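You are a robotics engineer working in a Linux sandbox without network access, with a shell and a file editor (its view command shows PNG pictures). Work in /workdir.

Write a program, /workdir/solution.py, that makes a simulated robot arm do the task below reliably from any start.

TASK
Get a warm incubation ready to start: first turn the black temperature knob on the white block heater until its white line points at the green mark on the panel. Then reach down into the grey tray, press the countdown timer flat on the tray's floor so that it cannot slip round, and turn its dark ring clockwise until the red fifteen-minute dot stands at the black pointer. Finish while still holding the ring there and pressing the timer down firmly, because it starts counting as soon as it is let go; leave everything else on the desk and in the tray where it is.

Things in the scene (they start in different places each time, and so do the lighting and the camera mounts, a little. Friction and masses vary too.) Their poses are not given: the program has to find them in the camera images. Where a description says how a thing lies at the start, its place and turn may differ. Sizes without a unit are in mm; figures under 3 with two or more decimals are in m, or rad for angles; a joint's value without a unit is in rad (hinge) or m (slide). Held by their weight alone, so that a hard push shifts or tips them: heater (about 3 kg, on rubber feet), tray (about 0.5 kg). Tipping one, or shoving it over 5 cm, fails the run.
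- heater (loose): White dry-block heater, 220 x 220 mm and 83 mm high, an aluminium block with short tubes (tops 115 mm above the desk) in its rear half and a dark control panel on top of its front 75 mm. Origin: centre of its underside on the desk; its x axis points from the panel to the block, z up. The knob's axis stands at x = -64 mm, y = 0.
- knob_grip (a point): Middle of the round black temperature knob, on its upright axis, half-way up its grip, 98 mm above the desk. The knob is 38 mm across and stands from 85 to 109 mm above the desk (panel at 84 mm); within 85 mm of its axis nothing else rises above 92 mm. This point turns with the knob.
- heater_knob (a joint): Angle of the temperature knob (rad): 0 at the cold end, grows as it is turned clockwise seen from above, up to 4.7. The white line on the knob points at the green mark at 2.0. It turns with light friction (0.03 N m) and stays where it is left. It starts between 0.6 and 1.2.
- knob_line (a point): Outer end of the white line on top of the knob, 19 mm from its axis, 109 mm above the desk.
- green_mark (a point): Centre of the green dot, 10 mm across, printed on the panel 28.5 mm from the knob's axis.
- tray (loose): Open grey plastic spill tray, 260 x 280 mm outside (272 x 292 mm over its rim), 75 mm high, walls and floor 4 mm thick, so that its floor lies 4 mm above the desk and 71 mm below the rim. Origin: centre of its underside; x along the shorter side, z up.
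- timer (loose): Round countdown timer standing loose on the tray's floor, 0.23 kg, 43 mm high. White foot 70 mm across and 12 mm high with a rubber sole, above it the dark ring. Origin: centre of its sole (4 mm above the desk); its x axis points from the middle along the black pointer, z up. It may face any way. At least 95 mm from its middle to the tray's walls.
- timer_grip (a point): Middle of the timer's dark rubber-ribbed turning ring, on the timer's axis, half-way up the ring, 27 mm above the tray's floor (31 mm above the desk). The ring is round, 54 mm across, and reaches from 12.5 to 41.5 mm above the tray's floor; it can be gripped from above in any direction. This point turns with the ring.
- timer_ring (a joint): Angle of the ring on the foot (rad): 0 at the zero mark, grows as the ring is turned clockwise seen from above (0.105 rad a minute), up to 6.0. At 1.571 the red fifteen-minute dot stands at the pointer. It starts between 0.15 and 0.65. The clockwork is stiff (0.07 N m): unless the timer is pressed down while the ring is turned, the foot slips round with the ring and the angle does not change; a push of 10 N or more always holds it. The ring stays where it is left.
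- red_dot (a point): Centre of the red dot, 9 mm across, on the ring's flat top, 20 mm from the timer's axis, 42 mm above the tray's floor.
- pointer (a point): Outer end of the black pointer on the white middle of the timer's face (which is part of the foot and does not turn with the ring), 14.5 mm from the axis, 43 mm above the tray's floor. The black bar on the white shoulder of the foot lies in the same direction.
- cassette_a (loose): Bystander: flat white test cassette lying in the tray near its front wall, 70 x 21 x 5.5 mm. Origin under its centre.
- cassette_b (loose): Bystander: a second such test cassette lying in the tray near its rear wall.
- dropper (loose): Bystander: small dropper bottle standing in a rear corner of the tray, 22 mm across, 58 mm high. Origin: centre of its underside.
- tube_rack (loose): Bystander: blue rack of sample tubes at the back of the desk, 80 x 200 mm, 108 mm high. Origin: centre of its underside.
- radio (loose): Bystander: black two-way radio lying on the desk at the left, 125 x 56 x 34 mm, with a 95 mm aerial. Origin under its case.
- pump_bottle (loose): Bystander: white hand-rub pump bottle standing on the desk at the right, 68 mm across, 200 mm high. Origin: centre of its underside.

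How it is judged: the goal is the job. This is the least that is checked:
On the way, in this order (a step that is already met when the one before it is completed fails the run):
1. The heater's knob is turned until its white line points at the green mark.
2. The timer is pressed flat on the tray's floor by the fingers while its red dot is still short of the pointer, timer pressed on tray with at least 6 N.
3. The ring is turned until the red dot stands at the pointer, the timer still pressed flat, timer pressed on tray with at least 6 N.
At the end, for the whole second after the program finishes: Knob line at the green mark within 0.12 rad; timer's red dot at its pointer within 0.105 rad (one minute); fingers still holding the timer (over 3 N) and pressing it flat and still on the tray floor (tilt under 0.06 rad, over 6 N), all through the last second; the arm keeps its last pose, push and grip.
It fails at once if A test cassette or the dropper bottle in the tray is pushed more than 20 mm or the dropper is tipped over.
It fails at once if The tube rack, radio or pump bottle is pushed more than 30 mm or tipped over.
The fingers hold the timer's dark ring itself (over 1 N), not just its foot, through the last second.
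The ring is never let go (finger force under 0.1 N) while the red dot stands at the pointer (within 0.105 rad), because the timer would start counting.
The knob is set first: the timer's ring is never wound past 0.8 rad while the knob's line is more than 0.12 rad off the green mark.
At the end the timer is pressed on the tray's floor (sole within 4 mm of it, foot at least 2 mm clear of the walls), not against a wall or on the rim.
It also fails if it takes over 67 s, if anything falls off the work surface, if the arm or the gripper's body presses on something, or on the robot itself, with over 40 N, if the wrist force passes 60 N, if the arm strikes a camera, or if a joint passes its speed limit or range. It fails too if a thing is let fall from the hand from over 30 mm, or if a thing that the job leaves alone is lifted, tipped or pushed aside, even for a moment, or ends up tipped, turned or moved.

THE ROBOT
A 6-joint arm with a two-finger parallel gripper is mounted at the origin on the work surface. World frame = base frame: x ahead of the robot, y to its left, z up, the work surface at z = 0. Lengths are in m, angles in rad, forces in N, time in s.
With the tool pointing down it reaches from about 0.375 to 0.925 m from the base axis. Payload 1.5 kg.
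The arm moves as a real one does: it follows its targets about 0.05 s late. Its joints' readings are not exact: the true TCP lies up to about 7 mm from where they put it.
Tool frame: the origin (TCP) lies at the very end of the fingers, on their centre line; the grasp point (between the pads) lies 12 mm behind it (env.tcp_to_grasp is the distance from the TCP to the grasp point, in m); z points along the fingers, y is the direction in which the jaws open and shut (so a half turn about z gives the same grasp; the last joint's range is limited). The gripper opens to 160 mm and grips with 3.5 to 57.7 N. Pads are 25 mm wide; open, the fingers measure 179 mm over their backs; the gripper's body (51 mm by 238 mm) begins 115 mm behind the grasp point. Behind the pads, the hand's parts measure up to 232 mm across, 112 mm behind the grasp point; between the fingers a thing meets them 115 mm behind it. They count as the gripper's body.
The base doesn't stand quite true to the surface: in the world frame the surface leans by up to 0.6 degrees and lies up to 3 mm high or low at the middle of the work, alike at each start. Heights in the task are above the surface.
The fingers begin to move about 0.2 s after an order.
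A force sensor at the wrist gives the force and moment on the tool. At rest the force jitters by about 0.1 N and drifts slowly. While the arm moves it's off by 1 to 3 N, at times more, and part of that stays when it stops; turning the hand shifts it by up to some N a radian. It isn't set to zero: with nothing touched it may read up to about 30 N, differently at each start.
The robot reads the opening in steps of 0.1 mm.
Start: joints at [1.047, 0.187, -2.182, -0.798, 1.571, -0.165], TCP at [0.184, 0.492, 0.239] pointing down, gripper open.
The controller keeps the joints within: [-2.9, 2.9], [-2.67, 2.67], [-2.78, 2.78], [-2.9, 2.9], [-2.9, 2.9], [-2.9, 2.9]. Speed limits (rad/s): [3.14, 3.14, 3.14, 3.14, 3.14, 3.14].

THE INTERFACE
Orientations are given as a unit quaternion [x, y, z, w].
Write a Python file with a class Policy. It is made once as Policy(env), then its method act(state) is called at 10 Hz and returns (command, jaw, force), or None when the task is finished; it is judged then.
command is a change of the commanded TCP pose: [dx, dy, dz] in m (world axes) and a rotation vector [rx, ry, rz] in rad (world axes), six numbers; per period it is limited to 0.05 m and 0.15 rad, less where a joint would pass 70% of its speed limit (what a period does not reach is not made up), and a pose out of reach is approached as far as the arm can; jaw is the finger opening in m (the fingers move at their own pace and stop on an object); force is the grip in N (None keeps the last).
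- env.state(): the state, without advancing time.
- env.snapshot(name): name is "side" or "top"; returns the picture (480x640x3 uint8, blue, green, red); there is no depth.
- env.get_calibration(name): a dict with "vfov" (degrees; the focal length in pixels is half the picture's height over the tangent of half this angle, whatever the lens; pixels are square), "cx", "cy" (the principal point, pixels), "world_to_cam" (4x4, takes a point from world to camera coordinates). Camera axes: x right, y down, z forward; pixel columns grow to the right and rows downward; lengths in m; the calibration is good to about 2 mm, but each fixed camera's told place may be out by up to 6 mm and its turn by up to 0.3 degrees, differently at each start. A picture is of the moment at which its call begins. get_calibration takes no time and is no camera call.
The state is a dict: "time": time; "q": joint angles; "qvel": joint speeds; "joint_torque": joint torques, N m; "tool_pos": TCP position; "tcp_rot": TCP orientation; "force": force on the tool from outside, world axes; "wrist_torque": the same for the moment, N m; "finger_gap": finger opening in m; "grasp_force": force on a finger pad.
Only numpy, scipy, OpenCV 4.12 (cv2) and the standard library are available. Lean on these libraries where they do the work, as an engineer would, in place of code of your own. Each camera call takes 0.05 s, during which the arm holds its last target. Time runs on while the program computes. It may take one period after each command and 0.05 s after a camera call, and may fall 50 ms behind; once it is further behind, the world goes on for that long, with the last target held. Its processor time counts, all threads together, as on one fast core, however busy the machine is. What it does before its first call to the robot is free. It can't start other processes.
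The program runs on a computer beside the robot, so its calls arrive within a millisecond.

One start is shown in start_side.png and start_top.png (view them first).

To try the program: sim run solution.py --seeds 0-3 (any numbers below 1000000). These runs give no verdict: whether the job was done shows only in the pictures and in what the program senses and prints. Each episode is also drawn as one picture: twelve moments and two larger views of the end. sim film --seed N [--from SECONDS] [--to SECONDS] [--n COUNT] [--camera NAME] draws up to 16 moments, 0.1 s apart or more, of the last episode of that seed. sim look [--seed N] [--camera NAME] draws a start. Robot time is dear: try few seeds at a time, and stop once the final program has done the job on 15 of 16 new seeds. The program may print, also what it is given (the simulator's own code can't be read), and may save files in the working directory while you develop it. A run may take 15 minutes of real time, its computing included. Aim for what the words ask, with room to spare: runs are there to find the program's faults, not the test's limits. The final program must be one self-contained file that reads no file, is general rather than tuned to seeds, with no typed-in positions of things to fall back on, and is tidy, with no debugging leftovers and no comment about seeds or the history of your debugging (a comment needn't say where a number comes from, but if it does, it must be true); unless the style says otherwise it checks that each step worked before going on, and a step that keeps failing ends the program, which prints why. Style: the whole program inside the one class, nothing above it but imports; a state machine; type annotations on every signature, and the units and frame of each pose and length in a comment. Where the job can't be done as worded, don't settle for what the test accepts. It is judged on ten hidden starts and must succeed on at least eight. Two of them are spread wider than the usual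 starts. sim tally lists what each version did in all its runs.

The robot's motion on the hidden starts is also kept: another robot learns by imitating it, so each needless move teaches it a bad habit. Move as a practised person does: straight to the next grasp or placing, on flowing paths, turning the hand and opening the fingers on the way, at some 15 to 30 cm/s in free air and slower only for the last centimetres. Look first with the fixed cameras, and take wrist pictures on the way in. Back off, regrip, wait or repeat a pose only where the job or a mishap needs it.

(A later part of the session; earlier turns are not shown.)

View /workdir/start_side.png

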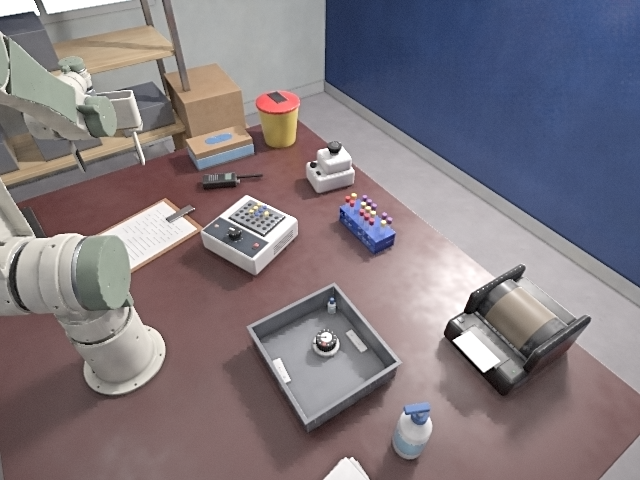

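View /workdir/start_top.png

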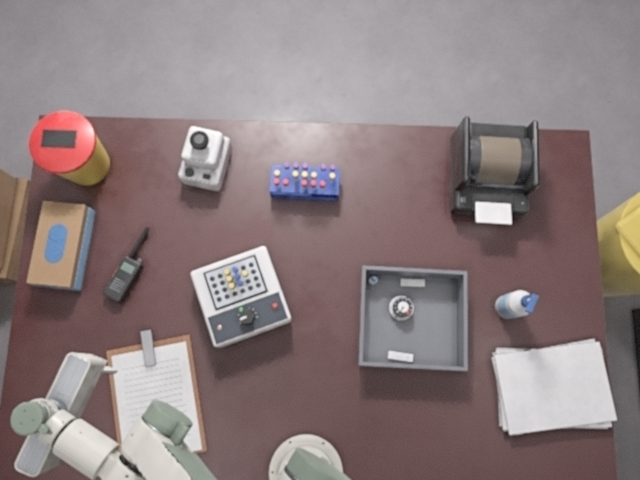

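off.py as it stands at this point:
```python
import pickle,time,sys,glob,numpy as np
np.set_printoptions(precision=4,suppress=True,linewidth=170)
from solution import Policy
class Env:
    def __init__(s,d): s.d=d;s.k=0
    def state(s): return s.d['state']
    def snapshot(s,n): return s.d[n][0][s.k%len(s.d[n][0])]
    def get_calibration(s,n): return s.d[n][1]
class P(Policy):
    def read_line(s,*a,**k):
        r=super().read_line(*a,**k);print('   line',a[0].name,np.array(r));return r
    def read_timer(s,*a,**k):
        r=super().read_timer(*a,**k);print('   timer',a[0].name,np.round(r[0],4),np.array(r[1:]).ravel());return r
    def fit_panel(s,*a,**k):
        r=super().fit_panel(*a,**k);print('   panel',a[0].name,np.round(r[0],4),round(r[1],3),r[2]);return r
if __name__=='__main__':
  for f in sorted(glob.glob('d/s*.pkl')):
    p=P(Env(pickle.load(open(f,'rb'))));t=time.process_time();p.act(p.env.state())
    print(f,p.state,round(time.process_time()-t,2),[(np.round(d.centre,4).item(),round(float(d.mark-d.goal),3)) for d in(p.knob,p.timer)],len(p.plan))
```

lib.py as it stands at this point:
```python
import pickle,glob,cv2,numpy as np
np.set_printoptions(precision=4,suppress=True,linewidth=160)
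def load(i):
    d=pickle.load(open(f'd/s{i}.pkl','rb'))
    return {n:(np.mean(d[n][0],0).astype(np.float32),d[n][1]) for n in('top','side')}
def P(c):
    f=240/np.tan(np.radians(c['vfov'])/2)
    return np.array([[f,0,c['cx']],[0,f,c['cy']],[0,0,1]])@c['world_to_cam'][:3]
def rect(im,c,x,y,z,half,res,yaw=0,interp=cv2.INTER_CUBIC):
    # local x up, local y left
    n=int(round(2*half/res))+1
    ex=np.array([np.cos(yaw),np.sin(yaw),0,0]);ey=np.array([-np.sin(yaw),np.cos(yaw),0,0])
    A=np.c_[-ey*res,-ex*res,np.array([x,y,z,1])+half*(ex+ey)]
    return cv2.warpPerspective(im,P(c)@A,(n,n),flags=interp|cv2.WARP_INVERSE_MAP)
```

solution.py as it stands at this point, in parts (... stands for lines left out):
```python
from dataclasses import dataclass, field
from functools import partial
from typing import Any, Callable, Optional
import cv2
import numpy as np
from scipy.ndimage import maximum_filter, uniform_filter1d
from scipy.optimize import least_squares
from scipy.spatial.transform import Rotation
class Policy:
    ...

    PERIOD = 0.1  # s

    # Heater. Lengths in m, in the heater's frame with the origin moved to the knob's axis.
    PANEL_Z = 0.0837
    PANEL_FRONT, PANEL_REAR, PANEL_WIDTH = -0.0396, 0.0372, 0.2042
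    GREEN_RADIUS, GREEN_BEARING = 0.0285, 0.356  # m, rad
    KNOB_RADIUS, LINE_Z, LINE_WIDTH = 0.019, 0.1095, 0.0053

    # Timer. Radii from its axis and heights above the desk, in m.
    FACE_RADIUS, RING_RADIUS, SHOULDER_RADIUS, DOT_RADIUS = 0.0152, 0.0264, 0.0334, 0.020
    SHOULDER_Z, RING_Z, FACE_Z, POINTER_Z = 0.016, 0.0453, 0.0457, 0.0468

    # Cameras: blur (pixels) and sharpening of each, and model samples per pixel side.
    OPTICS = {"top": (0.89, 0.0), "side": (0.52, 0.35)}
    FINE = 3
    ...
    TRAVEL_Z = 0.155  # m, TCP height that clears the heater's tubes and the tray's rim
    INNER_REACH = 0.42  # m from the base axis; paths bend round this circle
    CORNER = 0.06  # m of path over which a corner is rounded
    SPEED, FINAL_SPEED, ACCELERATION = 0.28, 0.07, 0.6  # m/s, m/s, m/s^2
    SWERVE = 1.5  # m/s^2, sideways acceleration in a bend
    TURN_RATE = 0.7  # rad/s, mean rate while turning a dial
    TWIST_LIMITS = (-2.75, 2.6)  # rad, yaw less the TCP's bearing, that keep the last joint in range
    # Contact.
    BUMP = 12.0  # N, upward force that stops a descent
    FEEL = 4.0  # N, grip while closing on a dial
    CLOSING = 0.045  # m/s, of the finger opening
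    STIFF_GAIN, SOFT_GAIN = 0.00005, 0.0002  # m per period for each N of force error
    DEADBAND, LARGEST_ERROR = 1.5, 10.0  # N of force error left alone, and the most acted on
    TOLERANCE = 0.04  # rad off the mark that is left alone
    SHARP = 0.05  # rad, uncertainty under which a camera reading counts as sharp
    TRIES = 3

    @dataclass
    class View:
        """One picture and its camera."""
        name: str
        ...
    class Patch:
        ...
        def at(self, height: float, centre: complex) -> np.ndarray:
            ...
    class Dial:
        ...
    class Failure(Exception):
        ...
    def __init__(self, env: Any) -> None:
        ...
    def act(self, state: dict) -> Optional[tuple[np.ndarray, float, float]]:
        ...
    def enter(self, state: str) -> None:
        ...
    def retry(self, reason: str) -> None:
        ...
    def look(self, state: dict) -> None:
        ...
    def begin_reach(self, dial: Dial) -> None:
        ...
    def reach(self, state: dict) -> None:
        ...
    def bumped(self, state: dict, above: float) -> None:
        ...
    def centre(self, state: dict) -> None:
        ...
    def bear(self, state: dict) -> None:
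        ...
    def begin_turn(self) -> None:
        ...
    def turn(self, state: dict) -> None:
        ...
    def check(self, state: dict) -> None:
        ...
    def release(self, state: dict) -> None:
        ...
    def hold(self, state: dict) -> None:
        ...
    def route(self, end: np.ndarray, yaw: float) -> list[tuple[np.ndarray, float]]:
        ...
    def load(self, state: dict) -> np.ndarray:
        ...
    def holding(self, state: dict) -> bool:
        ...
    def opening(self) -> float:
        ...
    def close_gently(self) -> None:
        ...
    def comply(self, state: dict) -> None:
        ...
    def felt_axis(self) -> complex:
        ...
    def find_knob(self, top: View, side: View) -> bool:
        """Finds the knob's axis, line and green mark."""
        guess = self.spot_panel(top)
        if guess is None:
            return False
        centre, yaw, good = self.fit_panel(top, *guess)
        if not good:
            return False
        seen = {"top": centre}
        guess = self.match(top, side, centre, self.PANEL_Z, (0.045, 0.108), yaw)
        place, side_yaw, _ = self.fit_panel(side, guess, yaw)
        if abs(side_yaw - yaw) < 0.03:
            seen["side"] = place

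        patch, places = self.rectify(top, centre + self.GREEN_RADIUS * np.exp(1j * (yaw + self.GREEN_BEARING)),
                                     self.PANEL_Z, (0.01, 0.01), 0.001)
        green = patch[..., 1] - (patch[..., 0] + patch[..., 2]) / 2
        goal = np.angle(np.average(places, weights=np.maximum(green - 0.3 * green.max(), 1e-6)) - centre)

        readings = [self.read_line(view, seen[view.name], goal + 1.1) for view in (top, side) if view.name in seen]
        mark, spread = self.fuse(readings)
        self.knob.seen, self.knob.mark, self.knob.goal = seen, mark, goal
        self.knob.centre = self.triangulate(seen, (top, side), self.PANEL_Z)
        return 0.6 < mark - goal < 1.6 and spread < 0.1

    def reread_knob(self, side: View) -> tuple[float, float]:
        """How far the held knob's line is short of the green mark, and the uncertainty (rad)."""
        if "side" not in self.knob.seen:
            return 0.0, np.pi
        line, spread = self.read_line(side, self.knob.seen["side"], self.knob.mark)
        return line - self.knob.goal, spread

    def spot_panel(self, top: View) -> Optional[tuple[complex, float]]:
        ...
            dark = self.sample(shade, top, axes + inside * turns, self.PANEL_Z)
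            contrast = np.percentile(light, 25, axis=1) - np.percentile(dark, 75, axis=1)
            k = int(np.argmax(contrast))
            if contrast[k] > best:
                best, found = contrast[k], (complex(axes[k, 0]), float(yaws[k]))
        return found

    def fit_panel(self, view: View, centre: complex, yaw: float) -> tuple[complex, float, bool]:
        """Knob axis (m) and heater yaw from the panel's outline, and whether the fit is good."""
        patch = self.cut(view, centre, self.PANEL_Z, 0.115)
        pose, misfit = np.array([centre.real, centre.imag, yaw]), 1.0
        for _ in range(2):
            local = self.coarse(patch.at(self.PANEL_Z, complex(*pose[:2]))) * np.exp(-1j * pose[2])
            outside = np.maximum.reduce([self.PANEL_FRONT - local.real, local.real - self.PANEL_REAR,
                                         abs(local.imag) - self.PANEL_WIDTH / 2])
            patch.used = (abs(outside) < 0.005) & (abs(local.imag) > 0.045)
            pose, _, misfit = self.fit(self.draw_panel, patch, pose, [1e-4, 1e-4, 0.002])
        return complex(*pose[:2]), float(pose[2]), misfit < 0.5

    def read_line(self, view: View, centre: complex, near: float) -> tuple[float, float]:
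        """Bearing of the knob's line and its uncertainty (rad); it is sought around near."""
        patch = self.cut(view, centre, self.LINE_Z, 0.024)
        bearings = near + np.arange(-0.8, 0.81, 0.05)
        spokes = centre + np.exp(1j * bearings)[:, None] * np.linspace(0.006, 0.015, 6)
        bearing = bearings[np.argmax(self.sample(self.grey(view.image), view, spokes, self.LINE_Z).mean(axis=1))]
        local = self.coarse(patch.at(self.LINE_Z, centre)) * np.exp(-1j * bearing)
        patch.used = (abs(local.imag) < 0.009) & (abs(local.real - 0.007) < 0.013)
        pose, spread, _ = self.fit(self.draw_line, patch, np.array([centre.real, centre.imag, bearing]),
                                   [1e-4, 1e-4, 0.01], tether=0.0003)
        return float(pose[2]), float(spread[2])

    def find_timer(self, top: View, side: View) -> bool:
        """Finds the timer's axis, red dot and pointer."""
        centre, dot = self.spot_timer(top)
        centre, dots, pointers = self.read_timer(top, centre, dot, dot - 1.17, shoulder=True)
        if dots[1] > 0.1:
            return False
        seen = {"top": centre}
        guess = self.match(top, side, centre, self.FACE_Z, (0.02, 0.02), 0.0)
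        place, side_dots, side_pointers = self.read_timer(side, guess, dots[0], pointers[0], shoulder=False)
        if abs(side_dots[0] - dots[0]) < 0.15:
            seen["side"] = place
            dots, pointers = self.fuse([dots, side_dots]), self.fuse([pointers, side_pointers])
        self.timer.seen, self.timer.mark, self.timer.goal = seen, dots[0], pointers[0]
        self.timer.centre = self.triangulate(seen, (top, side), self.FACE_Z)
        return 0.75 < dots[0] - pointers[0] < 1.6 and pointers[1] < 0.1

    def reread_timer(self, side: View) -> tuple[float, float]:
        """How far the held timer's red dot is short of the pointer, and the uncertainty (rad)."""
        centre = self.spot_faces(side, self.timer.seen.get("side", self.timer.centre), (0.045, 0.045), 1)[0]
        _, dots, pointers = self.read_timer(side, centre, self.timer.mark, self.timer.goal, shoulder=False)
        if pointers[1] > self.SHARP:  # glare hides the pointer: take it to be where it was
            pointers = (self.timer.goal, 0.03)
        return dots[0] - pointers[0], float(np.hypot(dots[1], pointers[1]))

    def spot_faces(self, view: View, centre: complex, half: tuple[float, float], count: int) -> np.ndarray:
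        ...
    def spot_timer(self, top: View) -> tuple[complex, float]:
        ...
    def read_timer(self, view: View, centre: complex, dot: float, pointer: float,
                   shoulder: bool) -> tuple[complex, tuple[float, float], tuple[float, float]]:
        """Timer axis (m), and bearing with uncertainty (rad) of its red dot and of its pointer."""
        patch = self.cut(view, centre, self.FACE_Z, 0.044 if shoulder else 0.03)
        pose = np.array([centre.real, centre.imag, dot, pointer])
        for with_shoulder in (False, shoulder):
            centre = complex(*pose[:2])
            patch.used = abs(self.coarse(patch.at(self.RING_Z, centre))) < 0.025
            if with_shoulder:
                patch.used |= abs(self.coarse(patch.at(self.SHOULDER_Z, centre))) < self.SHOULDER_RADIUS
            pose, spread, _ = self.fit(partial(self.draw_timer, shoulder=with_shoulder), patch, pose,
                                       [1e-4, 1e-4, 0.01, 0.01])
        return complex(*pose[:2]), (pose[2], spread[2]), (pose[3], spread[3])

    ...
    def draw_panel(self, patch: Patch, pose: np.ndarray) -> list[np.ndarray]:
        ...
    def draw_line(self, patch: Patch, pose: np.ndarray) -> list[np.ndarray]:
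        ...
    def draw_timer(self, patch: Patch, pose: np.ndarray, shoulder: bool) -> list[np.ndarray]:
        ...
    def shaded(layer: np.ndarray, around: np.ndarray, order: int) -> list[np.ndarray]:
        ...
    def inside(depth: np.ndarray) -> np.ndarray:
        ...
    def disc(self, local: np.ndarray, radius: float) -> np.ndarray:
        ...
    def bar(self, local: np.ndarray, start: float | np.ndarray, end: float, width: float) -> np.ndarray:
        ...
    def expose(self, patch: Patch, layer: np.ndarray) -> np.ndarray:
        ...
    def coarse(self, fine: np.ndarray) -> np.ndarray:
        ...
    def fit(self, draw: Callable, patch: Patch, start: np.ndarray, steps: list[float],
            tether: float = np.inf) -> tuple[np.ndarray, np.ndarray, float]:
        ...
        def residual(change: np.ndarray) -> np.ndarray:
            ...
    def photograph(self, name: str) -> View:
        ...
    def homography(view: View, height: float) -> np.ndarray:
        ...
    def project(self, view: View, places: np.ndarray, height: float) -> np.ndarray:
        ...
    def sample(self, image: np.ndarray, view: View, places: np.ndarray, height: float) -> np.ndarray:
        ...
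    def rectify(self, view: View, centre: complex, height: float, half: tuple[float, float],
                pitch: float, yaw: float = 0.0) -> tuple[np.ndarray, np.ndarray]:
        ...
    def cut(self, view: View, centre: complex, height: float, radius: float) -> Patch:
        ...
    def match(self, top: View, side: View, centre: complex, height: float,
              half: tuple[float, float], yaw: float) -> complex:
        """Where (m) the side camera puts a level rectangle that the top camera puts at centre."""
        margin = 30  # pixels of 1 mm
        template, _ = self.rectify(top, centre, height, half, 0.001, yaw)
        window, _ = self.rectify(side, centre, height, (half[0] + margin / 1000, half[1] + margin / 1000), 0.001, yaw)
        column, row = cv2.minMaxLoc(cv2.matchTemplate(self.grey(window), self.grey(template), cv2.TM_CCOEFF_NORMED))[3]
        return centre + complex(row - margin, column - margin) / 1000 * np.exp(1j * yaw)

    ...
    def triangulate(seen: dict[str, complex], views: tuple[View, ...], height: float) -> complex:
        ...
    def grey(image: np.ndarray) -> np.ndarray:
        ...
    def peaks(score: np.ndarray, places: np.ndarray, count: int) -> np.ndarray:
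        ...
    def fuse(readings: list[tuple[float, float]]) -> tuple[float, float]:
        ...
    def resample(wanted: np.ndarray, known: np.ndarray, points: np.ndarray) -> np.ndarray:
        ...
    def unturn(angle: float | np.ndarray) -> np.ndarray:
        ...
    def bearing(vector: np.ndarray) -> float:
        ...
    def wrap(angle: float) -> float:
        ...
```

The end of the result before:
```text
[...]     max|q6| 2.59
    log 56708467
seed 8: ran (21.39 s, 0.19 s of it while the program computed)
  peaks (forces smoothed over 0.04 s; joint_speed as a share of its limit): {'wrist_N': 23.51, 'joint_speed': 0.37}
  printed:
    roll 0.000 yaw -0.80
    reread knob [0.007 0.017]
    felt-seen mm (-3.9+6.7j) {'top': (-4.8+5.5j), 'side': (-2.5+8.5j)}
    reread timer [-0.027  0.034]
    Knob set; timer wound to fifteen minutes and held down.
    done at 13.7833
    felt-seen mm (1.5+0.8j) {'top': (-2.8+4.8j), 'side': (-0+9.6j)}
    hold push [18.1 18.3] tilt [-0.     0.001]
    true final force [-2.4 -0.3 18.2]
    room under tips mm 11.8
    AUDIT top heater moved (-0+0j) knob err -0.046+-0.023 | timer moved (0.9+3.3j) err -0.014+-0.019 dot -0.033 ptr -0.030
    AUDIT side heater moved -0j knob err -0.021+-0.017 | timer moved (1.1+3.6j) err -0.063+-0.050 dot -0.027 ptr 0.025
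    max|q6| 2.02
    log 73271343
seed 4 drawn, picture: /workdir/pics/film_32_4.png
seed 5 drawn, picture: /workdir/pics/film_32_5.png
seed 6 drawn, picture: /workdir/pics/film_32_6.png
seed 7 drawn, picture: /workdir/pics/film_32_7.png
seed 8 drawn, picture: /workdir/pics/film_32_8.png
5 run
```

```bash
cd /workdir; cat > kc.py <<'E'
import pickle,sys,cv2,numpy as np
from solution import Policy
p=Policy.__new__(Policy);cols=[]
for s in sys.argv[1:]:
    log,sh=pickle.load(open(f'd/run{s}.pkl','rb'))
    x=[x for x in sh if x[0]=='check' and x[1]=='knob'][0]; col=[]
    for y in (sh[1],x):
        v=Policy.View('side',y[3].astype(np.float32),y[4],y[5]);c=x[6]['seen']['side']
        u=(p.project(v,np.array([[c]]),.1095)[0,0]);o=u.round().astype(int)-12
        im=y[3][o[1]:o[1]+24,o[0]:o[0]+24]; im=cv2.resize(cv2.normalize(im,None,0,255,cv2.NORM_MINMAX),None,fx=10,fy=10,interpolation=0)
        if y is x:
          q=p.project(v,np.array([[c,c+.019*np.exp(1j*x[6]['goal'])]]),.1095)[0]; q=((q-o+.5)*10).astype(int); cv2.line(im,q[0],q[1],(0,0,255))
        col.append(im)
    cols.append(np.vstack(col))
cv2.imwrite('a.png',np.vstack([np.hstack(cols[i:i+5]+[cols[0]*0]*(5-len(cols[i:i+5]))) for i in range(0,len(cols),5)]))
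E
python3 kc.py 5 7 1 3 0 2 4 6 8
```

View /workdir/a.png

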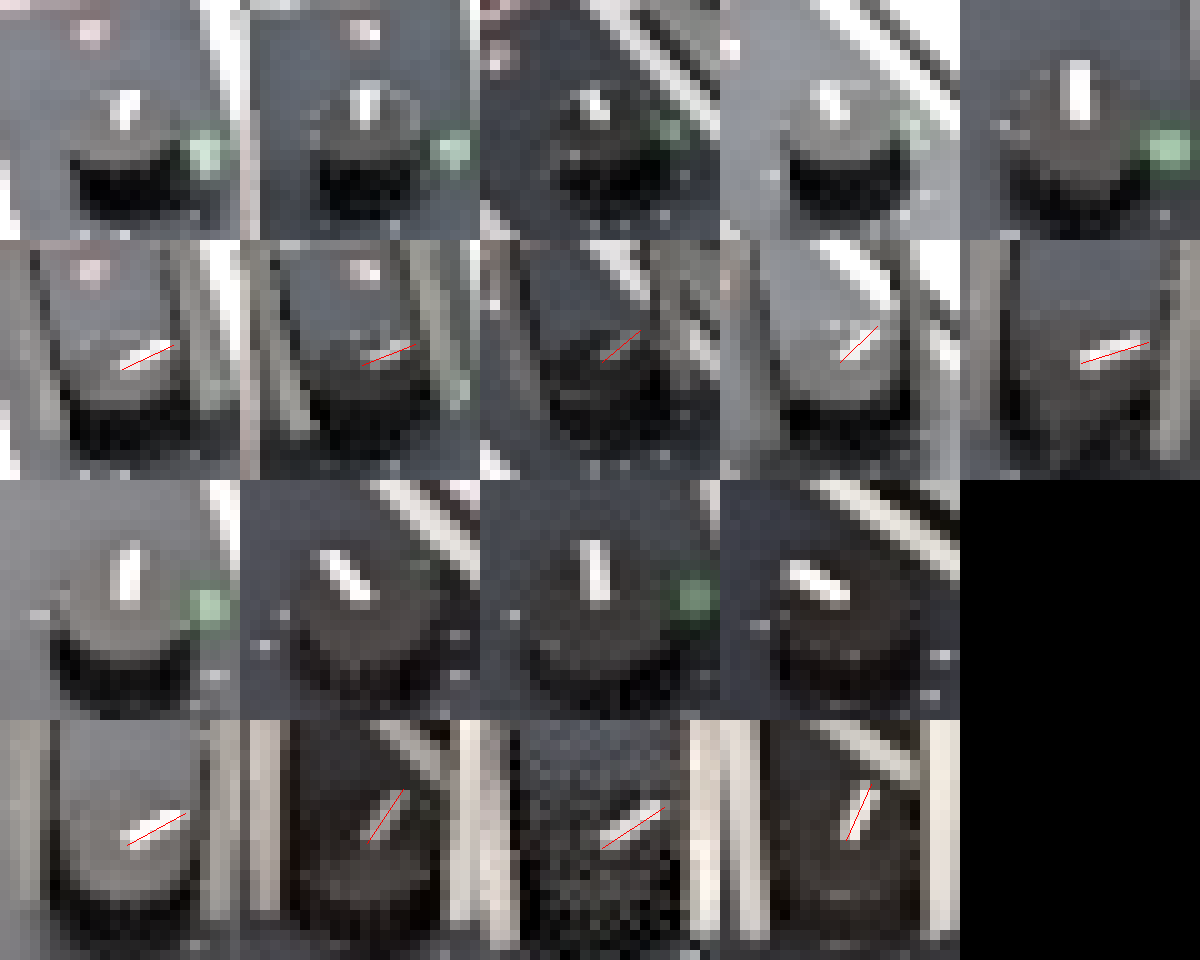

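```bash
cd /workdir; cat > kt.py <<'E'
import pickle,sys,cv2,numpy as np
np.set_printoptions(precision=3,suppress=True,linewidth=220,sign=' ')
from solution import Policy
p=Policy.__new__(Policy);C=[]
V=lambda y:Policy.View(y[2],y[3].astype(np.float32),y[4],y[5])
for s in range(9):
    log,sh=pickle.load(open(f'd/run{s}.pkl','rb'))
    ch=[x for x in sh if x[0]=='check' and x[1]=='knob']; k=ch[0][6]
    au=[p.read_line(V(y),k['seen'][y[2]],k['goal']) for y in sh if y[0]=='audit']; t=p.fuse(au)[0]
    for x in ch: C.append((s,V(x),k['seen']['side'],t+x[7]-ch[-1][7],k['goal'],x[7]))
print(np.array([c[0] for c in C]),'true err',np.array([c[3]-c[4] for c in C]))
def rd(v,c,b,yaw,R,W,lat,teth,z):
    p.LINE_Z=z
    pa=p.cut(v,c,z,.024); u=p.coarse(pa.at(z,c)); l=u*np.exp(-1j*b)
    pa.used=(abs(l.imag)<W)&(l.real>-.006)&(abs(u)<R)&(abs((u*np.exp(-1j*yaw)).imag)<lat)
    po,sp,_=p.fit(p.draw_line,pa,np.array([c.real,c.imag,b]),[1e-4,1e-4,.01],tether=teth); return po[2],sp[2]
for z in(.1095,.110):
 for R,W,lat in((.022,.009,1),(.016,.009,1),(.018,.009,.014),(.022,.009,.014),(.018,.007,.016)):
  for teth in(.0001,.0003):
    r=np.array([rd(v,c,g,y,R,W,lat,teth,z) for s,v,c,t,g,y in C]); e=r[:,0]-[c[3] for c in C]
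    print(z,R,W,lat,teth,e,'rms %.3f'%np.sqrt(np.mean(e**2)),'sig %.3f'%r[:,1].mean())
E
python3 kt.py
```

```text
[ 0  0  1  2  3  4  5  5  6  7  7  8] true err [ 0.084  0.016 -0.002  0.016  0.018 -0.001  0.032 -0.113  0.04   0.015 -0.035 -0.01 ]
0.1095 0.022 0.009 1 0.0001 [ 0.021  0.042  0.051  0.053 -0.017 -0.003  0.107  0.113  0.027  0.139  0.102  0.006] rms 0.072 sig 0.029
0.1095 0.022 0.009 1 0.0003 [ 0.012  0.032  0.052  0.008 -0.002 -0.003  0.096  0.092 -0.005  0.134  0.071  0.019] rms 0.061 sig 0.041
0.1095 0.016 0.009 1 0.0001 [ 0.015  0.017  0.044  0.067 -0.02   0.002  0.103  0.105  0.04   0.134  0.071 -0.005] rms 0.067 sig 0.024
0.1095 0.016 0.009 1 0.0003 [ 0.019  0.02   0.042  0.03  -0.002  0.004  0.099  0.033  0.002  0.136  0.004  0.002] rms 0.052 sig 0.038
0.1095 0.018 0.009 0.014 0.0001 [ 0.004 -0.011  0.049  0.052 -0.017  0.002  0.089  0.088  0.033  0.122  0.092  0.001] rms 0.062 sig 0.029
0.1095 0.018 0.009 0.014 0.0003 [ 0.013 -0.018  0.049  0.014  0.002  0.004  0.081  0.021 -0.01   0.124  0.042  0.011] rms 0.048 sig 0.039
0.1095 0.022 0.009 0.014 0.0001 [-0.001 -0.007  0.06   0.042 -0.017 -0.003  0.102  0.084  0.019  0.122  0.092  0.006] rms 0.062 sig 0.030
0.1095 0.022 0.009 0.014 0.0003 [ 0.013 -0.015  0.062 -0.001 -0.003 -0.003  0.098  0.02  -0.026  0.124  0.042  0.019] rms 0.052 sig 0.042
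0.1095 0.018 0.007 0.016 0.0001 [ 0.012  0.023  0.036  0.061 -0.016  0.002  0.106  0.089  0.052  0.141  0.072  0.001] rms 0.066 sig 0.026
0.1095 0.018 0.007 0.016 0.0003 [ 0.018  0.035  0.034  0.022  0.004  0.004  0.097  0.021  0.029  0.132  0.002  0.011] rms 0.051 sig 0.039
0.11 0.022 0.009 1 0.0001 [-0.002  0.012  0.016  0.036 -0.044 -0.013  0.067  0.054  0.015  0.084  0.042 -0.009] rms 0.041 sig 0.031
0.11 0.022 0.009 1 0.0003 [ 0.01   0.019  0.022  0.009 -0.009 -0.005  0.074  0.064 -0.008  0.117  0.027  0.019] rms 0.046 sig 0.042
0.11 0.016 0.009 1 0.0001 [-0.014 -0.01   0.005  0.049 -0.051 -0.01   0.066  0.054  0.012  0.063  0.023 -0.016] rms 0.038 sig 0.026
0.11 0.016 0.009 1 0.0003 [ 0.008  0.001  0.009  0.027 -0.022  0.003  0.075  0.014 -0.015  0.07   0.    -0.004] rms 0.032 sig 0.036
0.11 0.018 0.009 0.014 0.0001 [-0.028 -0.036  0.01   0.039 -0.047 -0.009  0.043  0.035  0.014  0.051  0.025 -0.009] rms 0.032 sig 0.028
0.11 0.018 0.009 0.014 0.0003 [-0.008 -0.03   0.02   0.013 -0.024  0.001  0.048  0.016 -0.014  0.047  0.004  0.008] rms 0.024 sig 0.039
0.11 0.022 0.009 0.014 0.0001 [-0.029 -0.034  0.02   0.026 -0.049 -0.012  0.047  0.036  0.004  0.051  0.025 -0.009] rms 0.032 sig 0.031
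0.11 0.022 0.009 0.014 0.0003 [-0.008 -0.023  0.036 -0.004 -0.022 -0.005  0.052  0.014 -0.028  0.047  0.004  0.019] rms 0.027 sig 0.043
0.11 0.018 0.007 0.016 0.0001 [-0.008 -0.004  0.005  0.043 -0.044 -0.009  0.073  0.05   0.032  0.065  0.022 -0.009] rms 0.038 sig 0.027
0.11 0.018 0.007 0.016 0.0003 [ 0.011  0.015  0.01   0.023 -0.019  0.003  0.079  0.035  0.022  0.07  -0.009  0.007] rms 0.035 sig 0.037
```

```bash
cd /workdir; python3 - <<'E'
s=open('solution.py').read()
def rep(a,b):
    global s
    assert a in s,a
    s=s.replace(a,b)
rep("0.019, 0.1095, 0.0053","0.019, 0.110, 0.0053")
rep('''    def read_line(self, view: View, centre: complex, near: float) -> tuple[float, float]:''','''    def read_line(self, view: View, centre: complex, near: float, held: bool = False) -> tuple[float, float]:''')
rep('''        local = self.coarse(patch.at(self.LINE_Z, centre)) * np.exp(-1j * bearing)
        patch.used = (abs(local.imag) < 0.009) & (abs(local.real - 0.007) < 0.013)
''','''        places = self.coarse(patch.at(self.LINE_Z, centre))
        local = places * np.exp(-1j * bearing)
        patch.used = (abs(local.imag) < 0.009) & (abs(local.real - 0.007) < 0.013)
        if held:  # keep clear of the fingers and the knob's edge
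            patch.used &= (abs((places * np.exp(-1j * self.yaw)).imag) < 0.014) & (abs(places) < 0.018)
''')
rep('self.knob.seen["side"], self.knob.mark)','self.knob.seen["side"], self.knob.mark, held=True)')
rep('''        return complex(*pose[:2]), (pose[2], spread[2]), (pose[3], spread[3])''','''        # The pointer is under a pixel wide, so without the bar on the shoulder it is less sure than its fit says.
        return complex(*pose[:2]), (pose[2], spread[2]), (pose[3], np.hypot(spread[3], 0.0 if shoulder else 0.035))''')
rep("SHARP = 0.05 ","SHARP = 0.06 ");rep("(self.timer.goal, 0.03)","(self.timer.goal, 0.045)")
rep('''        centre, yaw, good = self.fit_panel(top, *guess)
        if not good:''','''        centre, yaw, misfit = self.fit_panel(top, *guess)
        if misfit > 0.6:''')
rep('''        place, side_yaw, _ = self.fit_panel(side, guess, yaw)
        if abs(side_yaw - yaw) < 0.03:''','''        place, side_yaw, misfit = self.fit_panel(side, guess, yaw)
        if misfit < 0.75 and abs(side_yaw - yaw) < 0.03:''')
rep('''-> tuple[complex, float, bool]:
        """Knob axis (m) and heater yaw from the panel's outline, and whether the fit is good."""''','''-> tuple[complex, float, float]:
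        """Knob axis (m) and heater yaw from the panel's outline, and the misfit."""''')
rep("float(pose[2]), misfit < 0.5","float(pose[2]), misfit")
rep("margin = 30 ","margin = 35 ")
rep("if abs(side_dots[0] - dots[0]) < 0.15:","if side_dots[1] < self.SHARP and abs(side_dots[0] - dots[0]) < 0.15:")
open('solution.py','w').write(s)
E
python3 off.py | grep -v timer; mkdir -p lk; for i in $(seq 100 159); do sim look --seed $i --camera top >/dev/null; mv pics/look_$i.png lk/; done
cat > lk.py <<'E'
import pickle,glob,cv2,numpy as np
from solution import Policy
from lib import P
c=pickle.load(open('d/s5.pkl','rb'))['top'][1]; p=Policy.__new__(Policy); T=[]
for f in sorted(glob.glob('lk/*.png')):
    v=Policy.View('top',cv2.imread(f).astype(np.float32),P(c),np.linalg.inv(c['world_to_cam'])[:3,3])
    g=p.spot_panel(v); k,y,m=p.fit_panel(v,*g); l=p.read_line(v,k,y+.356+1.1)
    t,d=p.spot_timer(v); t,dd,pp=p.read_timer(v,t,d,d-1.17,True)
    print(f[8:11],f'knob {k:.3f} yaw {y:.2f} mis {m:.2f} d {abs(k-g[0])*1e3:.1f} turn {l[0]-y-.356:.2f} {l[1]:.3f} | timer {t:.3f} turn {dd[0]-pp[0]:.2f} {dd[1]:.3f} {pp[1]:.3f} d {dd[0]-d:.2f}')
    R=p.rectify(v,t,.046,(.04,.04),.0005,pp[0])[0].clip(0,255).astype(np.uint8); cv2.line(R,(80,150),(80,160),(0,255,0)); cv2.line(R,(80,0),(80,70),(0,255,0)) if 0 else 0; T.append(R)
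cv2.imwrite('a.png',np.vstack([np.hstack(T[i:i+10]) for i in range(0,60,10)]))
E
python3 lk.py
```

View /workdir/a.png

```text
   panel top (0.5642-0.2693j) -0.6 0.12097612056586166
   panel side (0.5571-0.2698j) -0.595 0.16820436302082498
   line top [0.8971 0.0139]
   line side [0.9375 0.0114]
d/s0.pkl reach 0.78 [((0.5609-0.2691j), 1.159), ((0.5228+0.2223j), 0.913)] 41
   panel top (0.4911+0.2994j) 0.006 0.19927957762247042
   panel side (0.4955+0.2827j) 0.005 0.3228774670169763
   line top [1.3265 0.0173]
   line side [1.3797 0.031 ]
d/s1.pkl reach 0.68 [((0.4943+0.2936j), 0.985), ((0.6027-0.3198j), 1.198)] 24
   panel top (0.5245-0.2369j) -0.396 0.13387138859643996
   panel side (0.5243-0.2297j) -0.394 0.2832960222378797
   line top [0.8164 0.0163]
   line side [0.8407 0.0156]
d/s2.pkl reach 0.62 [((0.524-0.2336j), 0.863), ((0.5038+0.1519j), 1.148)] 39
   panel top (0.4501+0.1877j) 0.073 0.21193066140057237
   panel side (0.4503+0.1886j) 0.071 0.538865566131129
   line top [1.4883 0.0108]
   line side [1.3747 0.0308]
d/s3.pkl reach 0.91 [((0.4502+0.188j), 1.028), ((0.4957-0.296j), 1.202)] 25
   panel top (0.4676-0.2694j) 0.129 0.193467074124033
   panel side (0.4704-0.2685j) 0.138 0.19454469622120907
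   line top [1.5938 0.0218]
   line side [1.6062 0.0122]
d/s4.pkl reach 0.67 [((0.4689-0.2691j), 1.117), ((0.5939+0.0948j), 1.191)] 40
   panel top (0.4794+0.2301j) -0.357 0.190361376352011
   panel side (0.4797+0.2364j) -0.35 0.2806889386444878
   line top [0.8807 0.009 ]
   line side [0.9108 0.0436]
d/s5.pkl reach 0.47 [((0.4792+0.2322j), 0.884), ((0.463-0.0838j), 1.285)] 25
   panel top (0.3737-0.278j) -0.259 0.1799320008556601
   panel side (0.3775-0.2685j) -0.261 0.31646335057019
   line top [1.2075 0.0234]
   line side [1.1737 0.0158]
d/s6.pkl reach 0.85 [((0.3752-0.2738j), 1.092), ((0.5263+0.215j), 1.406)] 41
   panel top (0.4211+0.2978j) -0.394 0.26640206342674605
   panel side (0.4184+0.3054j) -0.393 0.41128617709908327
   line top [1.029  0.0065]
   line side [1.0134 0.0432]
d/s7.pkl reach 0.55 [((0.4193+0.3004j), 1.06), ((0.5714-0.2363j), 1.24)] 21
   panel top (0.4594-0.1975j) 0.305 0.17474662005846217
   panel side (0.4571-0.2005j) 0.307 0.23504795491667085
   line top [1.9838 0.017 ]
   line side [1.9609 0.0172]
d/s8.pkl reach 0.71 [((0.4584-0.1987j), 1.332), ((0.4985+0.0953j), 1.217)] 38
mv: cannot stat 'pics/look_100.png': No such file or directory
mv: cannot stat 'pics/look_101.png': No such file or directory
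mv: cannot stat 'pics/look_102.png': No such file or directory
mv: cannot stat 'pics/look_103.png': No such file or directory
mv: cannot stat 'pics/look_104.png': No such file or directory
mv: cannot stat 'pics/look_105.png': No such file or directory
mv: cannot stat 'pics/look_106.png': No such file or directory
mv: cannot stat 'pics/look_107.png': No such file or directory
mv: cannot stat 'pics/look_108.png': No such file or directory
mv: cannot stat 'pics/look_109.png': No such file or directory
mv: cannot stat 'pics/look_110.png': No such file or directory
mv: cannot stat 'pics/look_111.png': No such file or directory
mv: cannot stat 'pics/look_112.png': No such file or directory
mv: cannot stat 'pics/look_113.png': No such file or directory
mv: cannot stat 'pics/look_114.png': No such file or directory
mv: cannot stat 'pics/look_115.png': No such file or directory
mv: cannot stat 'pics/look_116.png': No such file or directory
mv: cannot stat 'pics/look_117.png': No such file or directory
mv: cannot stat 'pics/look_118.png': No such file or directory
mv: cannot stat 'pics/look_119.png': No such file or directory
mv: cannot stat 'pics/look_120.png': No such file or directory
mv: cannot stat 'pics/look_121.png': No such file or directory
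mv: cannot stat 'pics/look_122.png': No such file or directory
mv: cannot stat 'pics/look_123.png': No such file or directory
mv: cannot stat 'pics/look_124.png': No such file or directory
mv: cannot stat 'pics/look_125.png': No such file or directory
mv: cannot stat 'pics/look_126.png': No such file or directory
mv: cannot stat 'pics/look_127.png': No such file or directory
mv: cannot stat 'pics/look_128.png': No such file or directory
mv: cannot stat 'pics/look_129.png': No such file or directory
mv: cannot stat 'pics/look_130.png': No such file or directory
mv: cannot stat 'pics/look_131.png': No such file or directory
mv: cannot stat 'pics/look_132.png': No such file or directory
mv: cannot stat 'pics/look_133.png': No such file or directory
mv: cannot stat 'pics/look_134.png': No such file or directory
mv: cannot stat 'pics/look_135.png': No such file or directory
mv: cannot stat 'pics/look_136.png': No such file or directory
mv: cannot stat 'pics/look_137.png': No such file or directory
mv: cannot stat 'pics/look_138.png': No such file or directory
mv: cannot stat 'pics/look_139.png': No such file or directory
mv: cannot stat 'pics/look_140.png': No such file or directory
mv: cannot stat 'pics/look_141.png': No such file or directory
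mv: cannot stat 'pics/look_142.png': No such file or directory
mv: cannot stat 'pics/look_143.png': No such file or directory
mv: cannot stat 'pics/look_144.png': No such file or directory
mv: cannot stat 'pics/look_145.png': No such file or directory
mv: cannot stat 'pics/look_146.png': No such file or directory
mv: cannot stat 'pics/look_147.png': No such file or directory
mv: cannot stat 'pics/look_148.png': No such file or directory
mv: cannot stat 'pics/look_149.png': No such file or directory
mv: cannot stat 'pics/look_150.png': No such file or directory
mv: cannot stat 'pics/look_151.png': No such file or directory
mv: cannot stat 'pics/look_152.png': No such file or directory
mv: cannot stat 'pics/look_153.png': No such file or directory
mv: cannot stat 'pics/look_154.png': No such file or directory
mv: cannot stat 'pics/look_155.png': No such file or directory
mv: cannot stat 'pics/look_156.png': No such file or directory
mv: cannot stat 'pics/look_157.png': No such file or directory
mv: cannot stat 'pics/look_158.png': No such file or directory
mv: cannot stat 'pics/look_159.png': No such file or directory
Traceback (most recent call last):
  File "/workdir/lk.py", line 11, in <module>
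    cv2.imwrite('a.png',np.vstack([np.hstack(T[i:i+10]) for i in range(0,60,10)]))
                                   ~~~~~~~~~^^^^^^^^^^^
ValueError: need at least one array to concatenate
```

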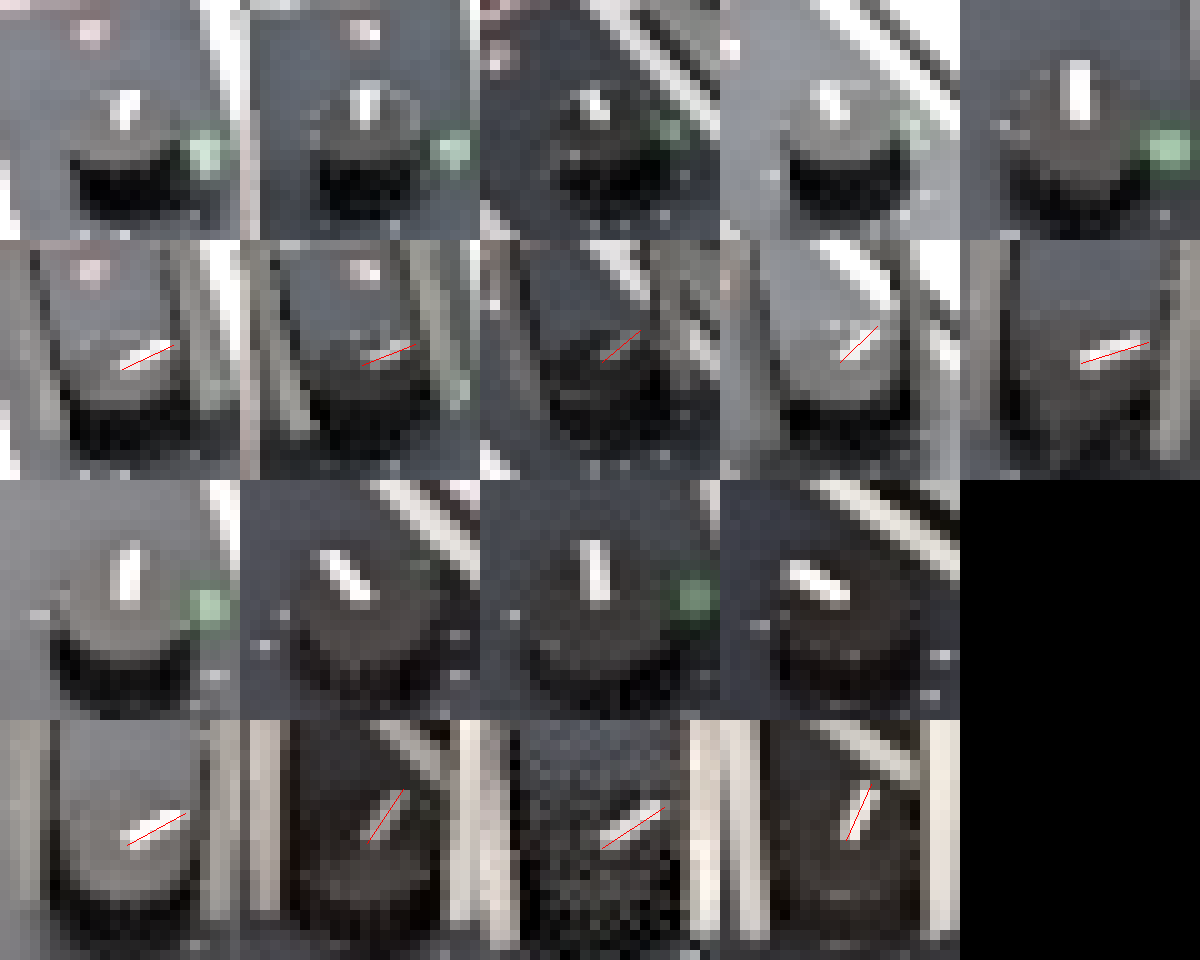

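```bash
cd /workdir; ls pics | grep look | tr '\n' ' '; for f in $(ls -tr pics/look_* | tail -60); do mv $f lk/; done; python3 lk.py
```

View /workdir/a.png

```text
look_1.png look_10.png look_11.png look_12.png look_13.png look_14.png look_15.png look_16.png look_17.png look_18.png look_19.png look_2.png look_20.png look_21.png look_22.png look_23.png look_24.png look_25.png look_26.png look_27.png look_28.png look_29.png look_3.png look_30.png look_31.png look_32.png look_33.png look_34.png look_35.png look_36.png look_37.png look_38.png look_39.png look_4.png look_40.png look_41.png look_42.png look_43.png look_44.png look_45.png look_46.png look_47.png look_48.png look_49.png look_5.png look_50.png look_51.png look_52.png look_53.png look_54.png look_55.png look_56.png look_57.png look_58.png look_59.png look_6.png look_60.png look_61.png look_62.png look_7.png look_8.png look_9.png 10. knob 0.598-0.153j yaw 0.32 mis 0.33 d 0.9 turn 0.93 0.026 | timer 0.603+0.217j turn 0.98 0.009 0.018 d 0.12
11. knob 0.553-0.227j yaw -0.48 mis 0.17 d 0.3 turn 0.95 0.016 | timer 0.653+0.335j turn 1.12 0.006 0.012 d 0.02
12. knob 0.403+0.231j yaw 0.48 mis 0.13 d 0.4 turn 1.37 0.012 | timer 0.629-0.169j turn 1.23 0.008 0.023 d -0.00
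13. knob 0.562+0.276j yaw 0.29 mis 0.17 d 1.7 turn 1.03 0.015 | timer 0.621-0.157j turn 1.22 0.007 0.015 d 0.04
14. knob 0.510-0.295j yaw 0.34 mis 0.29 d 1.6 turn 0.86 0.020 | timer 0.510+0.127j turn 1.27 0.008 0.015 d -0.00
15. knob 0.444-0.177j yaw -0.40 mis 0.22 d 0.3 turn 1.39 0.011 | timer 0.566+0.306j turn 1.19 0.008 0.017 d 0.03
16. knob 0.460-0.284j yaw 0.01 mis 0.30 d 0.6 turn 1.35 0.023 | timer 0.548+0.152j turn 1.17 0.007 0.010 d 0.06
17. knob 0.468+0.203j yaw -0.29 mis 0.19 d 1.9 turn 1.25 0.006 | timer 0.539-0.177j turn 1.15 0.009 0.013 d 0.01
18. knob 0.563+0.249j yaw 0.49 mis 0.21 d 2.4 turn 1.40 0.014 | timer 0.666-0.235j turn 1.43 0.011 0.037 d -0.07
19. knob 0.520-0.235j yaw -0.08 mis 0.22 d 1.0 turn 1.43 0.016 | timer 0.659+0.217j turn 1.30 0.006 0.023 d -0.00
20. knob 0.349-0.343j yaw 0.02 mis 0.20 d 1.2 turn 1.12 0.020 | timer 0.480+0.222j turn 1.38 0.005 0.013 d -0.00
21. knob 0.478+0.299j yaw -0.41 mis 0.26 d 0.6 turn 1.27 0.015 | timer 0.585-0.142j turn 1.18 0.006 0.020 d 0.03
22. knob 0.436-0.251j yaw -0.05 mis 0.17 d 0.8 turn 0.96 0.026 | timer 0.602+0.093j turn 1.10 0.007 0.011 d 0.09
23. knob 0.519-0.186j yaw 0.08 mis 0.24 d 0.9 turn 1.07 0.022 | timer 0.571+0.217j turn 1.08 0.006 0.010 d 0.03
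24. knob 0.510-0.311j yaw -0.37 mis 0.25 d 0.5 turn 0.99 0.015 | timer 0.533+0.249j turn 1.04 0.010 0.025 d -0.02
25. knob 0.562-0.284j yaw 0.02 mis 0.38 d 1.5 turn 0.90 0.011 | timer 0.627+0.187j turn 1.33 0.010 0.021 d -0.02
26. knob 0.373+0.231j yaw -0.60 mis 0.40 d 1.4 turn 1.41 0.009 | timer 0.443-0.272j turn 1.17 0.006 0.009 d -0.03
27. knob 0.585+0.117j yaw -0.11 mis 0.16 d 1.4 turn 1.21 0.018 | timer 0.476-0.286j turn 1.34 0.009 0.014 d 0.05
28. knob 0.539-0.330j yaw 0.10 mis 0.17 d 0.7 turn 1.06 0.006 | timer 0.472+0.237j turn 0.99 0.007 0.012 d 0.06
29. knob 0.419-0.254j yaw -0.19 mis 0.34 d 1.5 turn 1.11 0.009 | timer 0.622+0.067j turn 1.17 0.009 0.009 d 0.01
3.p knob 0.398-0.173j yaw -0.22 mis 0.18 d 0.7 turn 0.95 0.013 | timer 0.647+0.252j turn 1.09 0.006 0.009 d 0.02
30. knob 0.381-0.284j yaw -0.07 mis 0.29 d 0.2 turn 0.97 0.008 | timer 0.553+0.228j turn 1.05 0.006 0.009 d 0.00
31. knob 0.520+0.294j yaw 0.08 mis 0.21 d 0.7 turn 1.37 0.018 | timer 0.578-0.242j turn 1.15 0.007 0.012 d 0.03
32. knob 0.417+0.206j yaw -0.24 mis 0.31 d 1.6 turn 0.95 0.016 | timer 0.504-0.316j turn 1.40 0.006 0.015 d -0.01
33. knob 0.418+0.160j yaw -0.38 mis 0.44 d 2.7 turn 1.29 0.017 | timer 0.386-0.358j turn 1.35 0.005 0.022 d 0.04
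34. knob 0.449-0.311j yaw -0.43 mis 0.20 d 1.4 turn 1.18 0.033 | timer 0.585+0.293j turn 1.00 0.006 0.008 d -0.07
35. knob 0.533+0.260j yaw 0.00 mis 0.38 d 2.3 turn 1.13 0.029 | timer 0.412-0.235j turn 1.19 0.006 0.011 d -0.01
36. knob 0.431-0.305j yaw 0.10 mis 0.47 d 2.1 turn 0.98 0.019 | timer 0.503+0.205j turn 1.33 0.007 0.011 d 0.05
37. knob 0.508+0.150j yaw -0.29 mis 0.27 d 0.6 turn 1.18 0.019 | timer 0.571-0.314j turn 0.95 0.006 0.015 d -0.00
38. knob 0.425-0.260j yaw 0.25 mis 0.29 d 0.2 turn 0.98 0.009 | timer 0.432+0.110j turn 0.96 0.006 0.014 d 0.03
39. knob 0.347-0.332j yaw -0.36 mis 0.16 d 0.8 turn 1.25 0.012 | timer 0.615+0.254j turn 1.04 0.005 0.013 d -0.01
4.p knob 0.549+0.353j yaw -0.02 mis 0.21 d 0.4 turn 0.93 0.013 | timer 0.563-0.312j turn 1.04 0.006 0.019 d 0.04
40. knob 0.401-0.243j yaw -0.42 mis 0.39 d 0.9 turn 0.93 0.008 | timer 0.588+0.098j turn 1.46 0.008 0.021 d 0.01
41. knob 0.405-0.206j yaw -0.02 mis 0.31 d 0.2 turn 0.87 0.011 | timer 0.429+0.106j turn 0.97 0.006 0.009 d 0.05
42. knob 0.324-0.295j yaw -0.25 mis 0.46 d 0.4 turn 0.85 0.010 | timer 0.579+0.121j turn 1.00 0.009 0.011 d -0.05
43. knob 0.415-0.305j yaw -0.28 mis 0.17 d 1.1 turn 1.21 0.012 | timer 0.568+0.352j turn 1.26 0.006 0.007 d 0.03
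44. knob 0.534+0.229j yaw -0.15 mis 0.15 d 0.8 turn 0.97 0.018 | timer 0.471-0.271j turn 1.36 0.005 0.013 d 0.04
45. knob 0.600+0.201j yaw 0.09 mis 0.19 d 0.9 turn 0.93 0.014 | timer 0.445-0.246j turn 1.00 0.007 0.014 d 0.03
46. knob 0.362-0.208j yaw -0.34 mis 0.23 d 0.5 turn 1.11 0.030 | timer 0.605+0.114j turn 0.92 0.007 0.012 d 0.02
47. knob 0.425+0.252j yaw -0.16 mis 0.16 d 0.7 turn 1.02 0.008 | timer 0.511-0.217j turn 1.13 0.008 0.010 d 0.09
48. knob 0.375-0.257j yaw -0.45 mis 0.19 d 0.6 turn 0.91 0.025 | timer 0.446+0.155j turn 1.01 0.006 0.017 d -0.05
49. knob 0.393-0.259j yaw 0.04 mis 0.19 d 1.1 turn 1.21 0.010 | timer 0.573+0.146j turn 1.27 0.008 0.018 d 0.05
5.p knob 0.456-0.246j yaw -0.38 mis 0.43 d 2.2 turn 1.09 0.057 | timer 0.551+0.099j turn 1.38 0.006 0.007 d 0.03
50. knob 0.412+0.209j yaw 0.27 mis 0.36 d 2.3 turn 1.09 0.024 | timer 0.542-0.306j turn 1.20 0.008 0.023 d -0.10
51. knob 0.461+0.213j yaw -0.17 mis 0.35 d 1.2 turn 1.11 0.022 | timer 0.485-0.185j turn 0.95 0.008 0.010 d 0.11
52. knob 0.346-0.223j yaw 0.03 mis 0.30 d 2.8 turn 0.86 0.024 | timer 0.555+0.240j turn 1.16 0.007 0.022 d 0.02
53. knob 0.506-0.276j yaw -0.26 mis 0.17 d 0.6 turn 0.93 0.031 | timer 0.596+0.269j turn 1.20 0.008 0.013 d -0.02
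54. knob 0.450+0.124j yaw -0.35 mis 0.43 d 2.3 turn 1.26 0.009 | timer 0.354-0.261j turn 1.17 0.006 0.020 d 0.03
55. knob 0.505+0.315j yaw 0.52 mis 0.37 d 1.4 turn 0.92 0.017 | timer 0.547-0.226j turn 1.34 0.009 0.012 d 0.02
56. knob 0.510-0.237j yaw -0.16 mis 0.34 d 0.5 turn 1.17 0.028 | timer 0.626+0.253j turn 1.24 0.005 0.008 d -0.08
57. knob 0.417-0.214j yaw -0.31 mis 0.19 d 2.0 turn 1.12 0.021 | timer 0.576+0.120j turn 1.40 0.005 0.009 d -0.02
58. knob 0.481-0.192j yaw -0.34 mis 0.15 d 0.5 turn 1.10 0.012 | timer 0.455+0.285j turn 1.19 0.006 0.016 d 0.03
59. knob 0.510+0.157j yaw -0.75 mis 0.46 d 1.1 turn 0.86 0.019 | timer 0.495-0.319j turn 1.05 0.007 0.013 d 0.06
6.p knob 0.595+0.281j yaw 0.21 mis 0.18 d 1.1 turn 1.15 0.016 | timer 0.522-0.137j turn 1.32 0.006 0.011 d 0.03
60. knob 0.527+0.275j yaw -0.09 mis 0.23 d 1.4 turn 1.18 0.010 | timer 0.553-0.132j turn 1.11 0.007 0.011 d 0.07
61. knob 0.489+0.174j yaw -0.36 mis 0.15 d 0.5 turn 1.28 0.011 | timer 0.467-0.286j turn 1.01 0.004 0.014 d 0.04
62. knob 0.479+0.210j yaw 0.04 mis 0.48 d 0.8 turn 1.14 0.015 | timer 0.519-0.093j turn 1.25 0.007 0.014 d 0.03
7.p knob 0.384-0.165j yaw 0.19 mis 0.13 d 1.7 turn 1.12 0.032 | timer 0.516+0.159j turn 1.36 0.005 0.010 d 0.01
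8.p knob 0.517-0.330j yaw 0.08 mis 0.16 d 1.4 turn 1.26 0.013 | timer 0.605+0.136j turn 1.14 0.010 0.019 d -0.01
9.p knob 0.555+0.120j yaw 0.06 mis 0.39 d 1.7 turn 1.42 0.010 | timer 0.461-0.288j turn 1.07 0.006 0.009 d -0.03
```

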